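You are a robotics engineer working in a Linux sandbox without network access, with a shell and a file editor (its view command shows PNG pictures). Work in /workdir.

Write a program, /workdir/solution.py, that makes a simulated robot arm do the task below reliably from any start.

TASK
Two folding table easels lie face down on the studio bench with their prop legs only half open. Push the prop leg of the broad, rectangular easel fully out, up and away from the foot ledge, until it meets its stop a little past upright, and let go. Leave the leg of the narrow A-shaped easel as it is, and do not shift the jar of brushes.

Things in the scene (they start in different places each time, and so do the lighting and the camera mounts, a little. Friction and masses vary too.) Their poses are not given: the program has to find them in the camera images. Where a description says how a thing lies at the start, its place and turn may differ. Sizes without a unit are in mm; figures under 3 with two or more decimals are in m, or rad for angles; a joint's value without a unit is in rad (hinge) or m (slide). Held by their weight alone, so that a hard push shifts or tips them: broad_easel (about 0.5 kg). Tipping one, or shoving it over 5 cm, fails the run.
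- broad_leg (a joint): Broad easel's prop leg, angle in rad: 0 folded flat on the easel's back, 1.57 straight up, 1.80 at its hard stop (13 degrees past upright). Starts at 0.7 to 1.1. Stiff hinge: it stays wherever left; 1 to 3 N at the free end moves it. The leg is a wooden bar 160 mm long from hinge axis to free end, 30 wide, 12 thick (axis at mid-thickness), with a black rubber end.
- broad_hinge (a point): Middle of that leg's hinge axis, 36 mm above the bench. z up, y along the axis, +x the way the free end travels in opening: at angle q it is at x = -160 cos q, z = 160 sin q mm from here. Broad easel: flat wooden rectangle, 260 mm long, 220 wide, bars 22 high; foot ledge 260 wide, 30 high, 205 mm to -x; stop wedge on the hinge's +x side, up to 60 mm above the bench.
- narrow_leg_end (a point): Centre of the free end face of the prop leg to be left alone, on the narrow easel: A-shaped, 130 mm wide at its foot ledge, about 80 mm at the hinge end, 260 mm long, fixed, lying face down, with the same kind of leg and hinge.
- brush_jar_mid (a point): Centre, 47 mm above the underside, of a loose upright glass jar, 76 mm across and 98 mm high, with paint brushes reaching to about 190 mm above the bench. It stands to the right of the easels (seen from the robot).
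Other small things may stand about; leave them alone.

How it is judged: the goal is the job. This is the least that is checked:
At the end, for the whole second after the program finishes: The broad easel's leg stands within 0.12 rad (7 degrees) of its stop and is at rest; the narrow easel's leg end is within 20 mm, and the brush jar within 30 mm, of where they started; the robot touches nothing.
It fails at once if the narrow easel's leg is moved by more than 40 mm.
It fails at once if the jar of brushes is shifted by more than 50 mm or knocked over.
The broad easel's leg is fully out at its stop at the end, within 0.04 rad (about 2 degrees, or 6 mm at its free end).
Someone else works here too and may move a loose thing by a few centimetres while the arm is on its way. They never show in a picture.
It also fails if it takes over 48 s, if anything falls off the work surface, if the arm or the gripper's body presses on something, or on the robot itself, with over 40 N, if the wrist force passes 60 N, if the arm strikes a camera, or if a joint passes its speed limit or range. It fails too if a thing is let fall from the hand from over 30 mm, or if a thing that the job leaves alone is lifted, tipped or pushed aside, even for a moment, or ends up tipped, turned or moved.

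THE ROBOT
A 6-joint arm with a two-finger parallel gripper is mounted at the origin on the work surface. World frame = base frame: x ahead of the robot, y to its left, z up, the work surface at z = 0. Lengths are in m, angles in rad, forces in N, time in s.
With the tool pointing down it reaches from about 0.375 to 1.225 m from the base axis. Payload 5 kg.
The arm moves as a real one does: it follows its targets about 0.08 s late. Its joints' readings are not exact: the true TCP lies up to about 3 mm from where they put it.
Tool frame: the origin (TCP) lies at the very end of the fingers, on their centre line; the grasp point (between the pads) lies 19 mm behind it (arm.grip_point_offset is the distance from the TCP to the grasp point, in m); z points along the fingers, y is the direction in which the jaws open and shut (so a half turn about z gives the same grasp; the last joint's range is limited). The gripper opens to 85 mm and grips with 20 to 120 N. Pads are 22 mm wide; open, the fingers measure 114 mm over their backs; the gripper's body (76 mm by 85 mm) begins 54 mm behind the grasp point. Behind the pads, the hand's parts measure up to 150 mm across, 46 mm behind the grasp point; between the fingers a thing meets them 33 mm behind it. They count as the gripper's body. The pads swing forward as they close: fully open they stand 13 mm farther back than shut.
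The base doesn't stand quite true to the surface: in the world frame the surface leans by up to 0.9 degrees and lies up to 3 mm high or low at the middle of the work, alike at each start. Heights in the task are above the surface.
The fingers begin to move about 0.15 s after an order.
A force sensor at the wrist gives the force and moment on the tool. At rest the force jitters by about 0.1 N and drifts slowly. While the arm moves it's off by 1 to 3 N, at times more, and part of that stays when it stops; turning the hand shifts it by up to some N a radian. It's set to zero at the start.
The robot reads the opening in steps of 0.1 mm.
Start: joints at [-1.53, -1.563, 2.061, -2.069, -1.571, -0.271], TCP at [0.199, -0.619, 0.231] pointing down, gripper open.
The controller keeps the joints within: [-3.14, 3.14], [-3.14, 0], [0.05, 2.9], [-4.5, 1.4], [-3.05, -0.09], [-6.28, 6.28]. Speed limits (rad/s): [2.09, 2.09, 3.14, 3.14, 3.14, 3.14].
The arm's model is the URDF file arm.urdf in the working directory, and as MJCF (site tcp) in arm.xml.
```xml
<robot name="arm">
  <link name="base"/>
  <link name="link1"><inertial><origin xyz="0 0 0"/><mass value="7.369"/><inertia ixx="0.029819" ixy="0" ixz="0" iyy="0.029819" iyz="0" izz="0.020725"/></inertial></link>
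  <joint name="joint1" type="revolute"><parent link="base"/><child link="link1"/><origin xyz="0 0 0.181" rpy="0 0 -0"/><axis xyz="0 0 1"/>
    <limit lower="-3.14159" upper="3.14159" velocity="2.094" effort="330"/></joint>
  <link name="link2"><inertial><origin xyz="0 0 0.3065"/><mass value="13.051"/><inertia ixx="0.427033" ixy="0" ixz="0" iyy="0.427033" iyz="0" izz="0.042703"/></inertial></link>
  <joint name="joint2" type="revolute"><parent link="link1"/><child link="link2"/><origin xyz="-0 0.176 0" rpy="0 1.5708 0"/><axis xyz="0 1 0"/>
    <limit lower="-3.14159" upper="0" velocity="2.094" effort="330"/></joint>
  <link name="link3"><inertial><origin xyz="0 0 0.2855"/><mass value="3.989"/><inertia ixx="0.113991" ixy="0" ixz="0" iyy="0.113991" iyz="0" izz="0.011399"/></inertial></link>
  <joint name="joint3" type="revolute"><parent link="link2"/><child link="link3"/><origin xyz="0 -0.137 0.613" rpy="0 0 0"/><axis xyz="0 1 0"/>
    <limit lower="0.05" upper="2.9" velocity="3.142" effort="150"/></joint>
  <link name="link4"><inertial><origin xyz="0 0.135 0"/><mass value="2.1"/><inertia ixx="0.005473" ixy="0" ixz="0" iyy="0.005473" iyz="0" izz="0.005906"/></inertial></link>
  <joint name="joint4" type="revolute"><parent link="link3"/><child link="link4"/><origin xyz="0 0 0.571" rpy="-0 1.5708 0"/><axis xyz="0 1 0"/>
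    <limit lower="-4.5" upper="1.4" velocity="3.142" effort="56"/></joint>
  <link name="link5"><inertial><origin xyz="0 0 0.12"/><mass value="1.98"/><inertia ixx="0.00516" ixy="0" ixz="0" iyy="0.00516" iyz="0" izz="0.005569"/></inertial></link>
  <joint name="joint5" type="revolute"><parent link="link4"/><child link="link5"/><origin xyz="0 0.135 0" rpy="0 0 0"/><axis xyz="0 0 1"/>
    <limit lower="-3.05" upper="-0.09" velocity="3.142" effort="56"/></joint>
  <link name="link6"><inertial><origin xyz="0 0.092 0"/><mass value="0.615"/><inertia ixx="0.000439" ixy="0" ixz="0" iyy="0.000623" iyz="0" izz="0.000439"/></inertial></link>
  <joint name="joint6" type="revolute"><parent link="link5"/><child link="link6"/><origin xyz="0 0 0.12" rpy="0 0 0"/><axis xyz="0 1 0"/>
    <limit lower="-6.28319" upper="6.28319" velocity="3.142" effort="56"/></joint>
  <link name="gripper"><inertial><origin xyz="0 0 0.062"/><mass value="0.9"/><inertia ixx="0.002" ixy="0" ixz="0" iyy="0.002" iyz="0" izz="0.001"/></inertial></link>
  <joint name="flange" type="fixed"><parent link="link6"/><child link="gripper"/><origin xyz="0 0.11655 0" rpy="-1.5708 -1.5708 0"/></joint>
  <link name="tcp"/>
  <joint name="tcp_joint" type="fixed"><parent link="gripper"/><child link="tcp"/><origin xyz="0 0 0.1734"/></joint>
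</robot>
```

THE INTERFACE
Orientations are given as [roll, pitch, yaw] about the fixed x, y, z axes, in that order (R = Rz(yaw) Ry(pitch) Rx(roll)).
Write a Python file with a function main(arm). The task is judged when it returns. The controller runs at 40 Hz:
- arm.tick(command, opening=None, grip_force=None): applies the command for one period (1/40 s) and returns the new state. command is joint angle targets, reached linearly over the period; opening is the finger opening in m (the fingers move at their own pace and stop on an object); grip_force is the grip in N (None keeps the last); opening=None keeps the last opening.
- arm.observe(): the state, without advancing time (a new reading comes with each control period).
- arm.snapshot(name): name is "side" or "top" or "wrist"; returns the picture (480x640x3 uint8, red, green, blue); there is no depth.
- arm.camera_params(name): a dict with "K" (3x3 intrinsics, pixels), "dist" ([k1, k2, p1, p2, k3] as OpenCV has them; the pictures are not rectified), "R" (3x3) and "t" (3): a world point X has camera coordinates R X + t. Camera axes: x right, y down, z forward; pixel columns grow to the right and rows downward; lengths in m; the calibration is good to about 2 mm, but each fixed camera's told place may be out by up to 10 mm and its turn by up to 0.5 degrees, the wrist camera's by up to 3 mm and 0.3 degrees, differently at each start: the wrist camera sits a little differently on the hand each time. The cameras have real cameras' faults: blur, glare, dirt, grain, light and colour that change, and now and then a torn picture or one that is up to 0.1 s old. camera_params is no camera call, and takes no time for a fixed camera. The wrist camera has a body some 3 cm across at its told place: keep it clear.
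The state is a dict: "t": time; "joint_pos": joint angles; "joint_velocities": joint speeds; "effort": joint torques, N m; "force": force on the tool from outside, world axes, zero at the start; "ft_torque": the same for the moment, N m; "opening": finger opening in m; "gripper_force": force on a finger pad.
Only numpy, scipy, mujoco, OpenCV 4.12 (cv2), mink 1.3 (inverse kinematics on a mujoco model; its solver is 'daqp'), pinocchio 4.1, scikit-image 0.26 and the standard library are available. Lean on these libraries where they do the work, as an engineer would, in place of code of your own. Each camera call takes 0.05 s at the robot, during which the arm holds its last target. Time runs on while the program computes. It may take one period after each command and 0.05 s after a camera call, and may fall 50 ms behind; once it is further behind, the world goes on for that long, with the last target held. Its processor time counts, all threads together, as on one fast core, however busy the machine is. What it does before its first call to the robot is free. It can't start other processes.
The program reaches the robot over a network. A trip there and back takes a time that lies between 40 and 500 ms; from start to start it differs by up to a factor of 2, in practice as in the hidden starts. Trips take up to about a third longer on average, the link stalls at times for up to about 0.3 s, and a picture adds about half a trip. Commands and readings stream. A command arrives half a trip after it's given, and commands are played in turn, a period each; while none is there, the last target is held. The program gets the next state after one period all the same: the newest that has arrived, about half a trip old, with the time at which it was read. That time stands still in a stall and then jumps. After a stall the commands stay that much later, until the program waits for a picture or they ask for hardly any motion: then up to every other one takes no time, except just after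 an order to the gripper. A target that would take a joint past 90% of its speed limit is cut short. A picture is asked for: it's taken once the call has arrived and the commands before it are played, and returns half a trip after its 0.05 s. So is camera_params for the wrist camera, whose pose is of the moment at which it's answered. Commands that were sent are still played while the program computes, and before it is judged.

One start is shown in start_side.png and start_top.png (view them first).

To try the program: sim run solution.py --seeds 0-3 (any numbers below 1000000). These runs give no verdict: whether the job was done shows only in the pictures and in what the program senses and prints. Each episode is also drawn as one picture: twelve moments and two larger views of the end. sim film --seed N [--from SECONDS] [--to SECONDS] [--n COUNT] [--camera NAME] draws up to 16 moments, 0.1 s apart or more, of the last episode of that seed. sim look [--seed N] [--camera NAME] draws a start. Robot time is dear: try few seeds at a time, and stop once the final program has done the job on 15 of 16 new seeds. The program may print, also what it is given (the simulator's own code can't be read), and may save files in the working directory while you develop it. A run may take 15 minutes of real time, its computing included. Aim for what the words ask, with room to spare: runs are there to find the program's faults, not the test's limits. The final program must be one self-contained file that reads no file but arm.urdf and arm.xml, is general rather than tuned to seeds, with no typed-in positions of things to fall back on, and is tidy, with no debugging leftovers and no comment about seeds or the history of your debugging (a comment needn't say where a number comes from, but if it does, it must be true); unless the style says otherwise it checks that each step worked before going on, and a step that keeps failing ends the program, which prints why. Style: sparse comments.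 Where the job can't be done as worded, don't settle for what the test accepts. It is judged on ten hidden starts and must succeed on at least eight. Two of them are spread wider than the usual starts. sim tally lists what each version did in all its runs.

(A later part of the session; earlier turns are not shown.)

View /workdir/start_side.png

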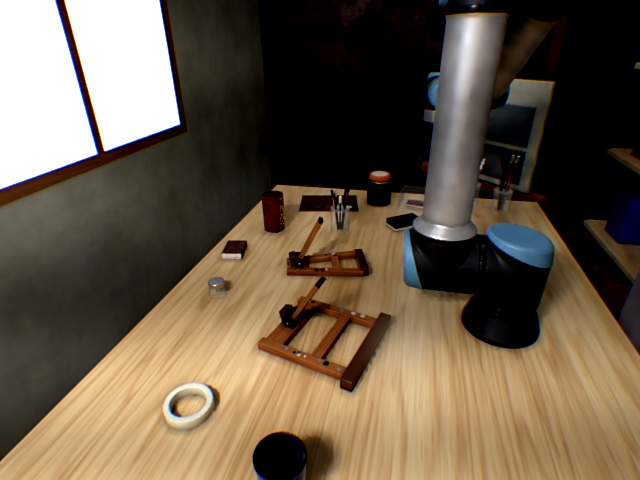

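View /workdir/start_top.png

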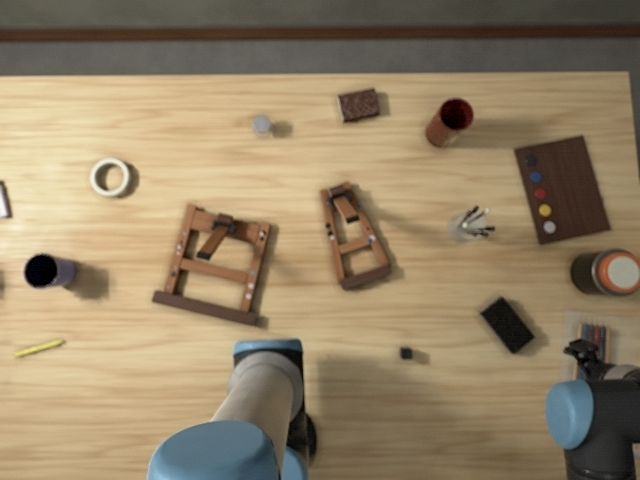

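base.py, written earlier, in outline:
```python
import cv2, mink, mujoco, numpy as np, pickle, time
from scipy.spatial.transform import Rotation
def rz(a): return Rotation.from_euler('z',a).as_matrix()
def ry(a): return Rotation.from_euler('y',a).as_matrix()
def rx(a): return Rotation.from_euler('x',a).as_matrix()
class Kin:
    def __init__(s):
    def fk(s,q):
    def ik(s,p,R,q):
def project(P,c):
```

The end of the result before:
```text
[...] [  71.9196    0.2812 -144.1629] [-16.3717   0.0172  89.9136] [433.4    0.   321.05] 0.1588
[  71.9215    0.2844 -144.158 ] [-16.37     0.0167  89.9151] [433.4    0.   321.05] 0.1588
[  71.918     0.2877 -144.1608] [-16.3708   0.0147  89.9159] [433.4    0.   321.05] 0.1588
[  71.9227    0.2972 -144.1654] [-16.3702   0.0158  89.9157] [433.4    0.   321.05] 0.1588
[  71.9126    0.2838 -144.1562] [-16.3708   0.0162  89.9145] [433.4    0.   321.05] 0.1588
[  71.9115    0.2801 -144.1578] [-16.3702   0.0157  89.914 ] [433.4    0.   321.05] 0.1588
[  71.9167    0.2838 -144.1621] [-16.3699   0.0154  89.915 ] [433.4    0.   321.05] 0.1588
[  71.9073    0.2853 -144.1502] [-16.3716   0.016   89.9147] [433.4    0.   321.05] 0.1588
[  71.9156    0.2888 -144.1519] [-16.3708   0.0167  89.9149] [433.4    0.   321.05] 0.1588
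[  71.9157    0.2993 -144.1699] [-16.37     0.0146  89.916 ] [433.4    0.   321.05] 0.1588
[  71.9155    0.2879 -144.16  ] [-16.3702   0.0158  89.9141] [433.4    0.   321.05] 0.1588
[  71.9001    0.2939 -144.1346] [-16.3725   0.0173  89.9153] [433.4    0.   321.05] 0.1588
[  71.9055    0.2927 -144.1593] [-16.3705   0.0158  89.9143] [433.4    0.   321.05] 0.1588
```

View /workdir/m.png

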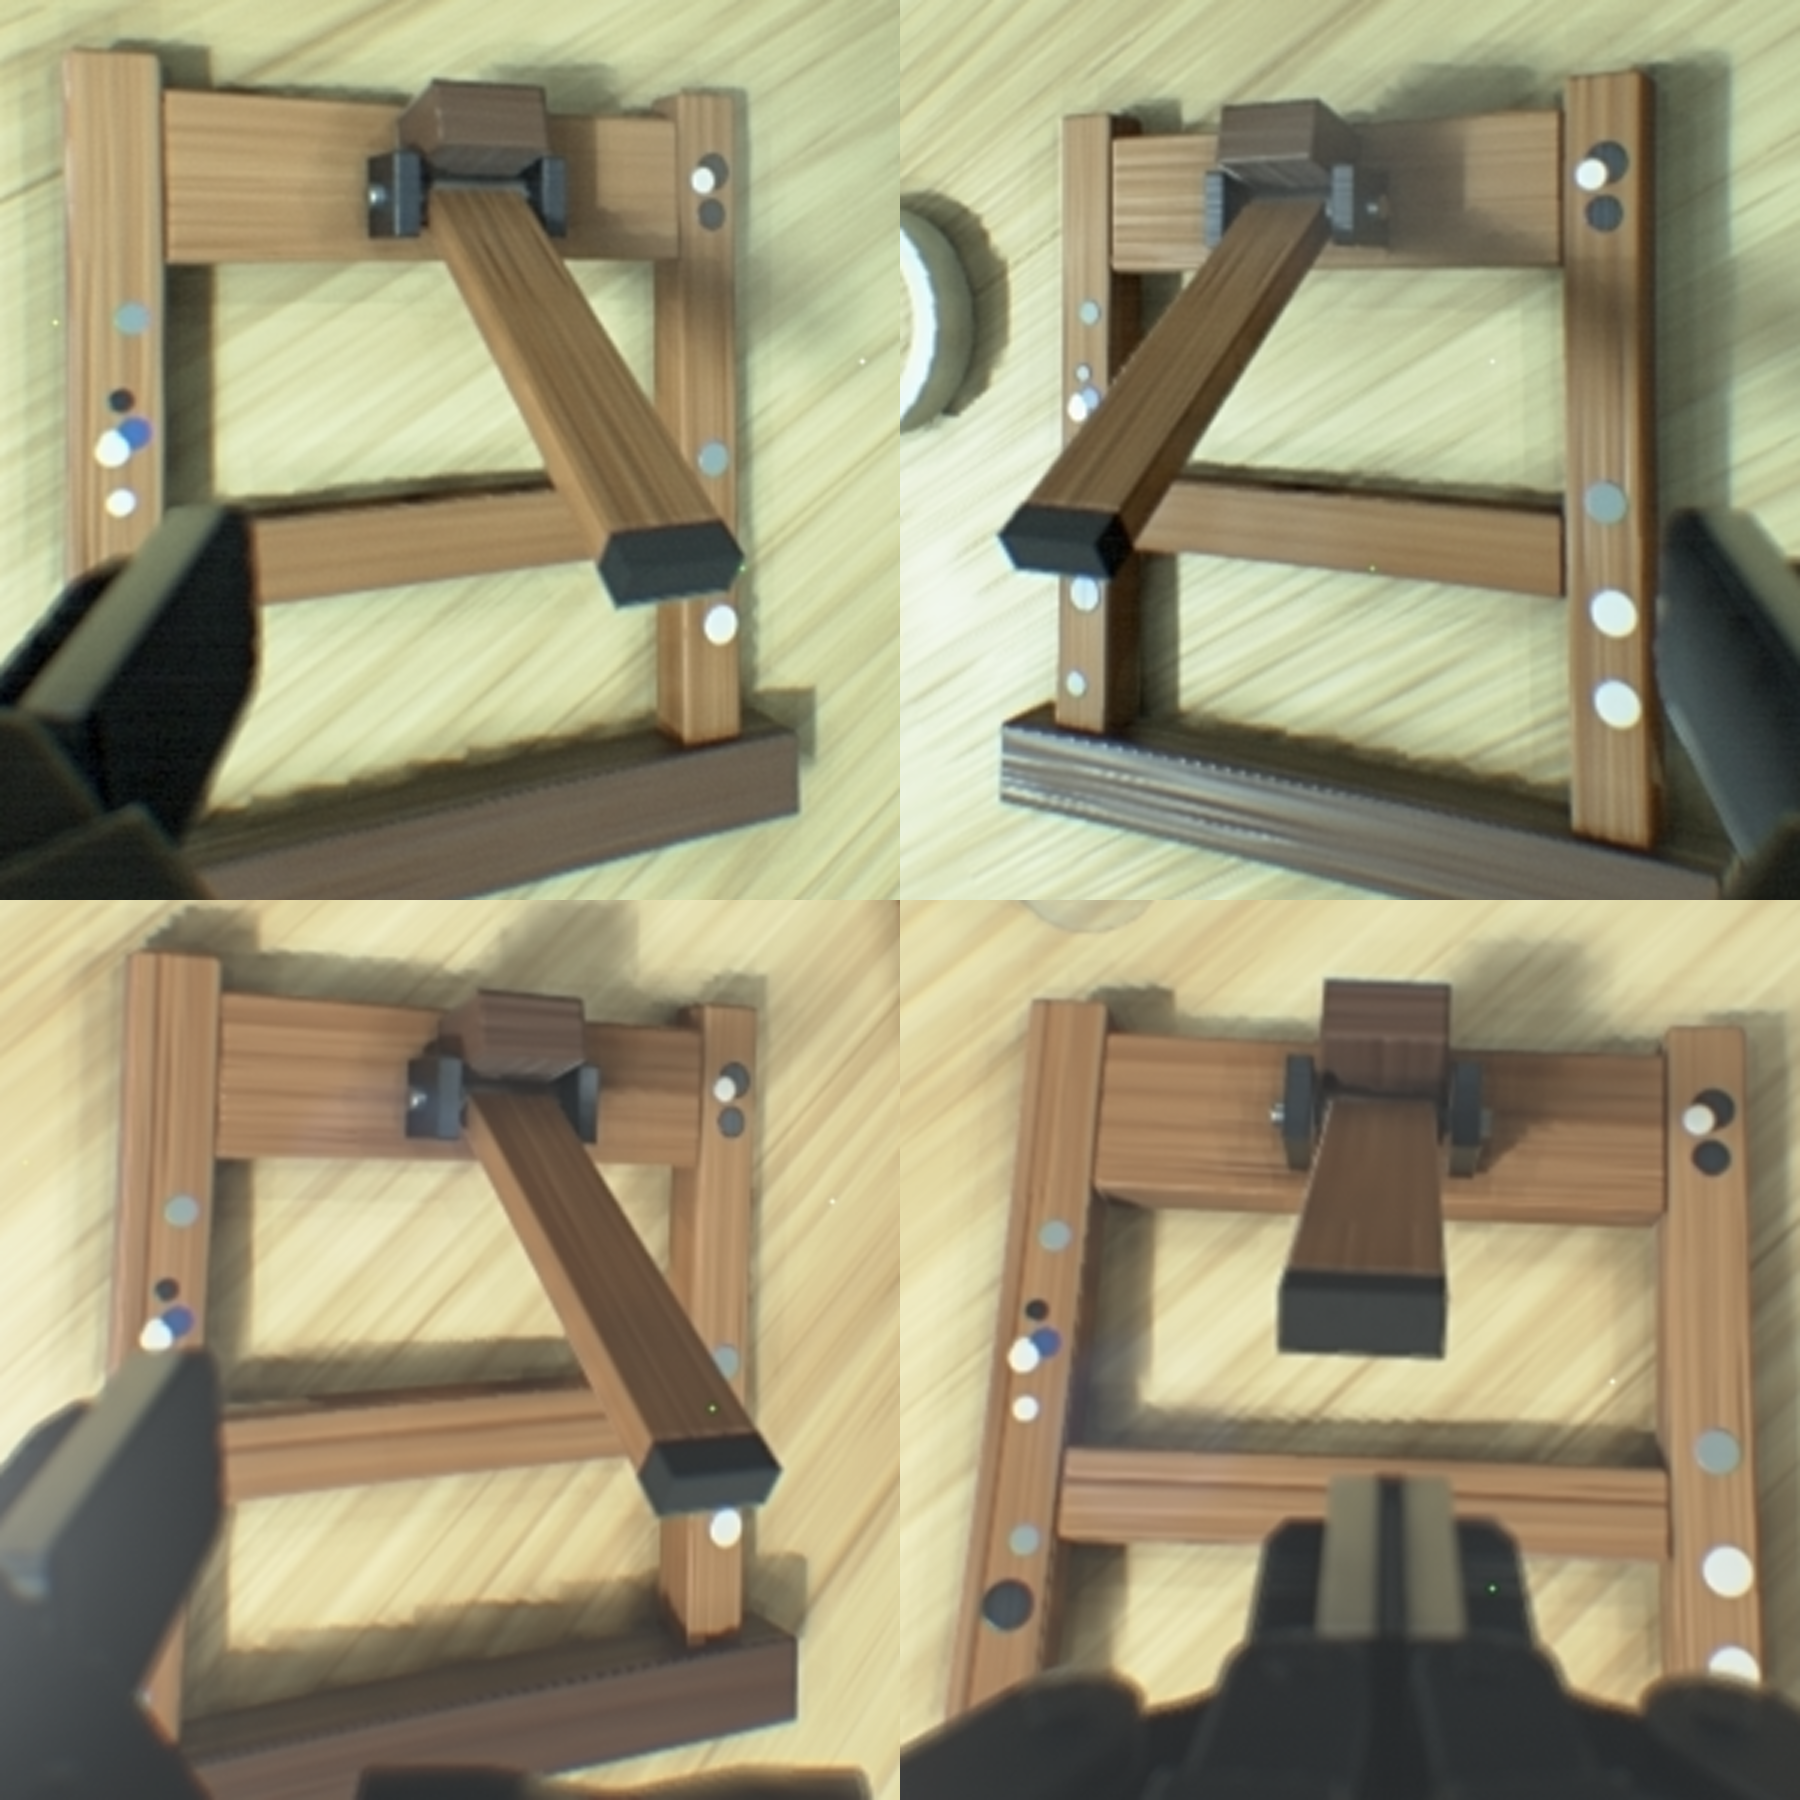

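```bash
cd /workdir; cat > vis.py <<'E'
import itertools
import cv2, numpy as np
from scipy.ndimage import map_coordinates
from scipy.optimize import least_squares
from scipy.spatial.transform import Rotation
from base import project, rz, ry, rx
D=dict(rx1=40,ri=86,ro=110,t0=-22,t1=30,tz=20,m0=-125,m1=-100,mz=18,l0=-218,l1=-192,ly=130,w0=10,w1=35,wy=18,c0=148,c1=160,cy=15.3,cz=6.3,tb=0,mb=0)
def boxes(d):
    g=type('o',(),d)
    return np.array([[[g.l1,g.ri,0],[g.rx1,g.ro,22]],[[g.l1,-g.ro,0],[g.rx1,-g.ri,22]],
     [[g.t0,-g.ri,g.tb],[g.t1,g.ri,g.tz]],[[g.m0,-g.ri,g.mb],[g.m1,g.ri,g.mz]],[[g.l0,-g.ly,0],[g.l1,g.ly,30]],[[g.w0,-g.wy,20],[g.w1,g.wy,60]],
     [[-g.c0,-15,-6],[0,15,6]],[[-g.c1,-g.cy,-g.cz],[-g.c0,g.cy,g.cz]]])/1000
def frames(p):
    R=Rotation.from_euler('xyz',p[3:6]).as_matrix(); L=R@ry(p[6])
    return np.array([R]*6+[L]*2),np.array([p[:3]]*6+[p[:3]+R[:,2]*.036]*2)
def world(p,B,idx,f):
    R,o=frames(p); loc=B[idx,0]+f*(B[idx,1]-B[idx,0]); return np.einsum('nij,nj->ni',R[idx],loc)+o[idx]
def outline(p,B,cam,closed):
    R,o=frames(p); eye=-cam['R'].T@cam['t']; e=np.einsum('bji,bj->bi',R,eye-o)
    I=[];F=[];T=[]
    for b in range(8):
        for a in range(3):
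            j,k=(a+1)%3,(a+2)%3
            for sj,sk in itertools.product((0,1),(0,1)):
                if ((e[b,j]>B[b,sj,j])==sj)==((e[b,k]>B[b,sk,k])==sk): continue
                n=max(2,int((B[b,1,a]-B[b,0,a])/(.002 if b==7 else .004)))
                f=np.zeros((n,3));f[:,a]=(np.arange(n)+1)/(n+1);f[:,j]=sj;f[:,k]=sk
                I+=[b]*n;F.append(f);T+=[R[b][:,a]]*n
    I=np.array(I);F=np.vstack(F);T=np.array(T)
    P=world(p,B,I,F); C=world(p,B,I,F*0+.5)
    N=np.cross(T,P-eye);N/=np.linalg.norm(N,axis=1)[:,None];N*=np.sign(((P-C)*N).sum(1))[:,None]
    def hits(Q):
        d=np.einsum('bji,nj->nbi',R,Q-eye); a=(B[:,0]-e)/d; b=(B[:,1]-e)/d
        return np.minimum(a,b).max(2)<np.maximum(a,b).min(2)
    free=~(hits(P+.0005*N)|hits(P+.004*N)).any(1)|(I==7)
    uv=project(P,cam); t=project(P+.001*T,cam)-uv; n=t[:,::-1]*[1,-1]; n/=np.linalg.norm(n,axis=1)[:,None]
    n*=np.sign(((project(P+.001*N,cam)-uv)*n).sum(1))[:,None]
    u,v=np.abs(uv[:,0]-320),uv[:,1]
    hand=((v>300)&(u<60))|(v>365) if closed else ((v>318)&(u>115))|(v>455)
    ok=free&~hand&(u<305)&(v>10)
    return I[ok],F[ok],uv[ok],n[ok]
def feats(im):
    L=np.log(cv2.GaussianBlur(im.astype('f4'),(0,0),.8)+8)
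    return L[...,1]-L[...,0]+.15*L[...,1], .35*L.mean(2)+.3*(L[...,0]-L[...,2])
def steps(ft,I,uv,n,r):
    s=np.arange(-r-1,r+1.01,.5); Q=(uv[:,None]+s[:,None]*n[:,None]).astype('f4')
    v=np.where((I==7)[:,None],*[cv2.remap(f,Q[...,0],Q[...,1],cv2.INTER_LINEAR,borderMode=cv2.BORDER_REPLICATE) for f in ft[::-1]])
    return s[2:-2],v[:,4:]-v[:,:-4]
def match(ft,I,uv,n,r):
    s,g=steps(ft,I,uv,n,r); k=g[:,1:-1].argmax(1)+1; a=np.arange(len(k))
    l,c,h=g[a,k-1],g[a,k],g[a,k+1]; ok=(c>.04)&(c>=l)&(c>=h)
    off=s[k]+.25*(h-l)/np.maximum(2*c-l-h,1e-6)
    return uv+off[:,None]*n,ok
def fit(im,cam,p,closed,B,scan=True):
    ft=feats(im); p=p.copy()
    def rounds(p,rs,leg):
        for r in rs:
            I,F,uv,n=outline(p,B,cam,closed); m,ok=match(ft,I,uv,n,r)
            if not leg: ok&=I<6
            q=p[6]
            def res(x):
                e=((project(world(x,B,I[ok],F[ok]),cam)-m[ok])*n[ok]).sum(1)
                return np.r_[e/np.sqrt(1+np.abs(e)/(r/4)),x[2]/.002,x[3:5]/.005,x[6]-q]
            p=least_squares(res,p,method='lm',max_nfev=60).x
        e=np.abs(res(p)[:-4]); return p,(I,F,uv,n,m,ok),((e<1).sum()/len(I))
    p,_,_=rounds(p,(16,10,5),False)
    if scan:
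        qs=np.arange(.5,1.95,.015);sc=[]
        for q in qs:
            I,F,uv,n=outline(np.r_[p[:6],q],B,cam,closed);c=I==7
            sc.append(np.minimum(steps(ft,I[c],uv[c],n[c],2)[1].max(1),.2).mean() if c.sum()>5 else 0)
        p[6]=qs[np.argmax(sc)]
    return rounds(p,(5,3,3),True)
def draw(im,p,B,cam,closed,z=2):
    o=cv2.resize(im[...,::-1],None,fx=z,fy=z,interpolation=cv2.INTER_CUBIC)
    for x in outline(p,B,cam,closed)[2]: cv2.circle(o,tuple(np.round((x+.5)*z-.5).astype(int)),1,(255,0,255),-1)
    return o
E
cat > cal.py <<'E'
from vis import *
import pickle,glob
np.set_printoptions(precision=4,suppress=True,linewidth=150)
V=[]
for i,f in enumerate(sorted(glob.glob('data/p1_*'))):
    r,l=pickle.load(open(f,'rb'))
    for j,(n,im,c,s) in enumerate([x for x in l[3:] if x[0]=='wrist']):
        V.append([i,im,c,j==4,np.array([r[1],r[2],0,0,0,r[3],.9])])
keys=list(D);d=np.array([D[k] for k in keys],float);d0=d.copy()
for it in range(4):
    B=boxes(dict(zip(keys,d)));M=[]
    for v in V:
        v[4],m,sc=fit(v[1],v[2],v[4],v[3],B,it<2);M.append(m)
        if it in(0,3):print(v[0],v[4],round(sc,2))
    def res(x):
        B=boxes(dict(zip(keys,x[:len(d)])));P=x[len(d):-3].reshape(-1,6);o=[]
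        for v,p,(I,F,uv,n,m,ok) in zip(V,P,M):
            e=((project(world(np.r_[p,x[-3+v[0]]],B,I[ok],F[ok]),v[2])-m[ok])*n[ok]).sum(1);o+=[e/np.sqrt(1+abs(e)),p[2:3]/.002,p[3:5]/.005]
        return np.concatenate(o+[(x[:len(d)]-d0)/3,[(x[keys.index('c1')]-160)*5]])
    x=least_squares(res,np.r_[d,np.concatenate([v[4][:6] for v in V]),[np.median([v[4][6] for v in V if v[0]==i]) for i in range(3)]],x_scale='jac',max_nfev=15).x
    d=x[:len(d)];print({k:round(float(a),1) for k,a in zip(keys,d)},x[-3:])
    for v,p in zip(V,x[len(d):-3].reshape(-1,6)): v[4]=np.r_[p,x[-3+v[0]]]
o=[draw(v[1],v[4],B,v[2],v[3])[200:,250:1000] for v in [V[i] for i in(0,2,6,9,12,13)]]
cv2.imwrite('m.png',np.vstack([np.hstack(o[:3]),np.hstack(o[3:])]))
E
time python cal.py
```

View /workdir/m.png

```text
0 [ 0.5189 -0.224  -0.0016  0.0107  0.0009  0.5012  0.7192] 0.84
0 [ 0.5196 -0.2255 -0.0041  0.0137 -0.0055  0.4933  0.7257] 0.85
0 [ 0.5184 -0.2239 -0.0017  0.0064  0.0055  0.5043  0.7105] 0.88
0 [ 0.5089 -0.2059 -0.0002  0.0057  0.0059  0.5004  0.8649] 0.46
0 [ 0.512  -0.202  -0.0029  0.0045 -0.0037  0.5002  1.1961] 0.31
1 [ 0.5989  0.0102  0.0018 -0.0052  0.0099 -0.8087  0.9447] 0.87
1 [ 0.6048  0.0053 -0.0063  0.0057 -0.0153 -0.7082  0.863 ] 0.37
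1 [ 0.6163 -0.0037 -0.0047 -0.0044  0.0045 -0.8063  1.872 ] 0.36
1 [ 0.598   0.0118  0.0015 -0.0033 -0.0009 -0.8057  0.5471] 0.83
1 [ 0.6081  0.0006  0.0008 -0.0038  0.0029 -0.8078  0.8634] 0.59
2 [ 0.6219  0.1985  0.0051 -0.0025  0.0096 -0.5484  0.9373] 0.44
2 [ 0.6317  0.2144 -0.0031  0.002   0.0015 -0.5667  0.9185] 0.58
2 [ 0.6218  0.2019 -0.0006 -0.0008  0.0121 -0.5363  0.8402] 0.44
2 [ 0.6207  0.2018  0.0003 -0.0112  0.0094 -0.5417  0.8398] 0.39
2 [ 0.6261  0.1997 -0.0057  0.0003 -0.0005 -0.547   0.9408] 0.39
{'rx1': 39.4, 'ri': 87.0, 'ro': 109.8, 't0': -20.5, 't1': 30.2, 'tz': 19.0, 'm0': -124.4, 'm1': -99.1, 'mz': 17.9, 'l0': -218.7, 'l1': -191.6, 'ly': 129.0, 'w0': 10.0, 'w1': 34.1, 'wy': 17.3, 'c0': 147.7, 'c1': 159.8, 'cy': 15.0, 'cz': 5.3, 'tb': 0.7, 'mb': -0.6} [0.7362 0.9136 0.9258]
{'rx1': 39.8, 'ri': 87.3, 'ro': 110.0, 't0': -20.0, 't1': 30.7, 'tz': 16.3, 'm0': -123.9, 'm1': -99.6, 'mz': 17.4, 'l0': -219.1, 'l1': -192.2, 'ly': 129.5, 'w0': 10.0, 'w1': 33.5, 'wy': 17.5, 'c0': 148.8, 'c1': 160.3, 'cy': 14.7, 'cz': 5.3, 'tb': -1.7, 'mb': -2.8} [0.7435 0.9747 1.0077]
{'rx1': 38.6, 'ri': 87.2, 'ro': 109.8, 't0': -20.8, 't1': 29.4, 'tz': 19.4, 'm0': -124.1, 'm1': -99.5, 'mz': 19.6, 'l0': -219.3, 'l1': -192.4, 'ly': 128.6, 'w0': 10.0, 'w1': 31.8, 'wy': 17.6, 'c0': 148.8, 'c1': 159.9, 'cy': 14.8, 'cz': 5.6, 'tb': 1.4, 'mb': -0.2} [0.7139 0.9537 0.9638]
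0 [ 0.5195 -0.2238 -0.001   0.0117 -0.0063  0.4983  0.7289] 0.91
0 [ 0.5201 -0.225  -0.0037  0.0161 -0.0048  0.4972  0.7157] 0.89
0 [ 0.5192 -0.2238 -0.0014  0.0056  0.0076  0.5019  0.7031] 0.93
0 [ 0.5095 -0.2052  0.0011 -0.0004 -0.0014  0.504   0.6005] 0.41
0 [ 0.5117 -0.2031 -0.0054  0.0014 -0.0006  0.4973  0.7054] 0.26
1 [ 0.5991  0.01    0.0014 -0.0057  0.0021 -0.8088  0.9566] 0.89
1 [ 0.6012  0.0105  0.0023  0.0013 -0.0023 -0.804   0.9504] 0.81
1 [ 0.616  -0.0035 -0.0057 -0.0012 -0.0028 -0.8134  0.9413] 0.32
1 [ 0.5985  0.0116  0.0014 -0.0092 -0.0032 -0.805   0.9706] 0.92
1 [ 0.5991  0.0101  0.0001 -0.0017  0.0054 -0.8082  0.955 ] 0.9
2 [ 0.6222  0.1993  0.0029 -0.0032  0.0032 -0.5486  0.9521] 0.47
2 [ 0.6356  0.2195  0.0038  0.0006 -0.0009 -0.549   0.9382] 0.85
2 [ 0.6219  0.2032 -0.0014 -0.0069  0.0071 -0.5411  0.9484] 0.48
2 [ 0.6207  0.2015  0.0002 -0.0052  0.0038 -0.546   0.9929] 0.39
2 [ 0.6245  0.1997 -0.0034  0.0025  0.0015 -0.5492  0.9437] 0.4
{'rx1': 38.8, 'ri': 87.4, 'ro': 110.1, 't0': -20.7, 't1': 29.7, 'tz': 19.2, 'm0': -124.0, 'm1': -98.9, 'mz': 20.0, 'l0': -219.4, 'l1': -192.4, 'ly': 128.6, 'w0': 10.0, 'w1': 31.7, 'wy': 17.6, 'c0': 148.8, 'c1': 159.9, 'cy': 14.8, 'cz': 5.7, 'tb': 1.4, 'mb': 1.0} [0.7121 0.9521 0.9452]

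real	1m11.968s
user	1m44.278s
sys	0m10.580s
```

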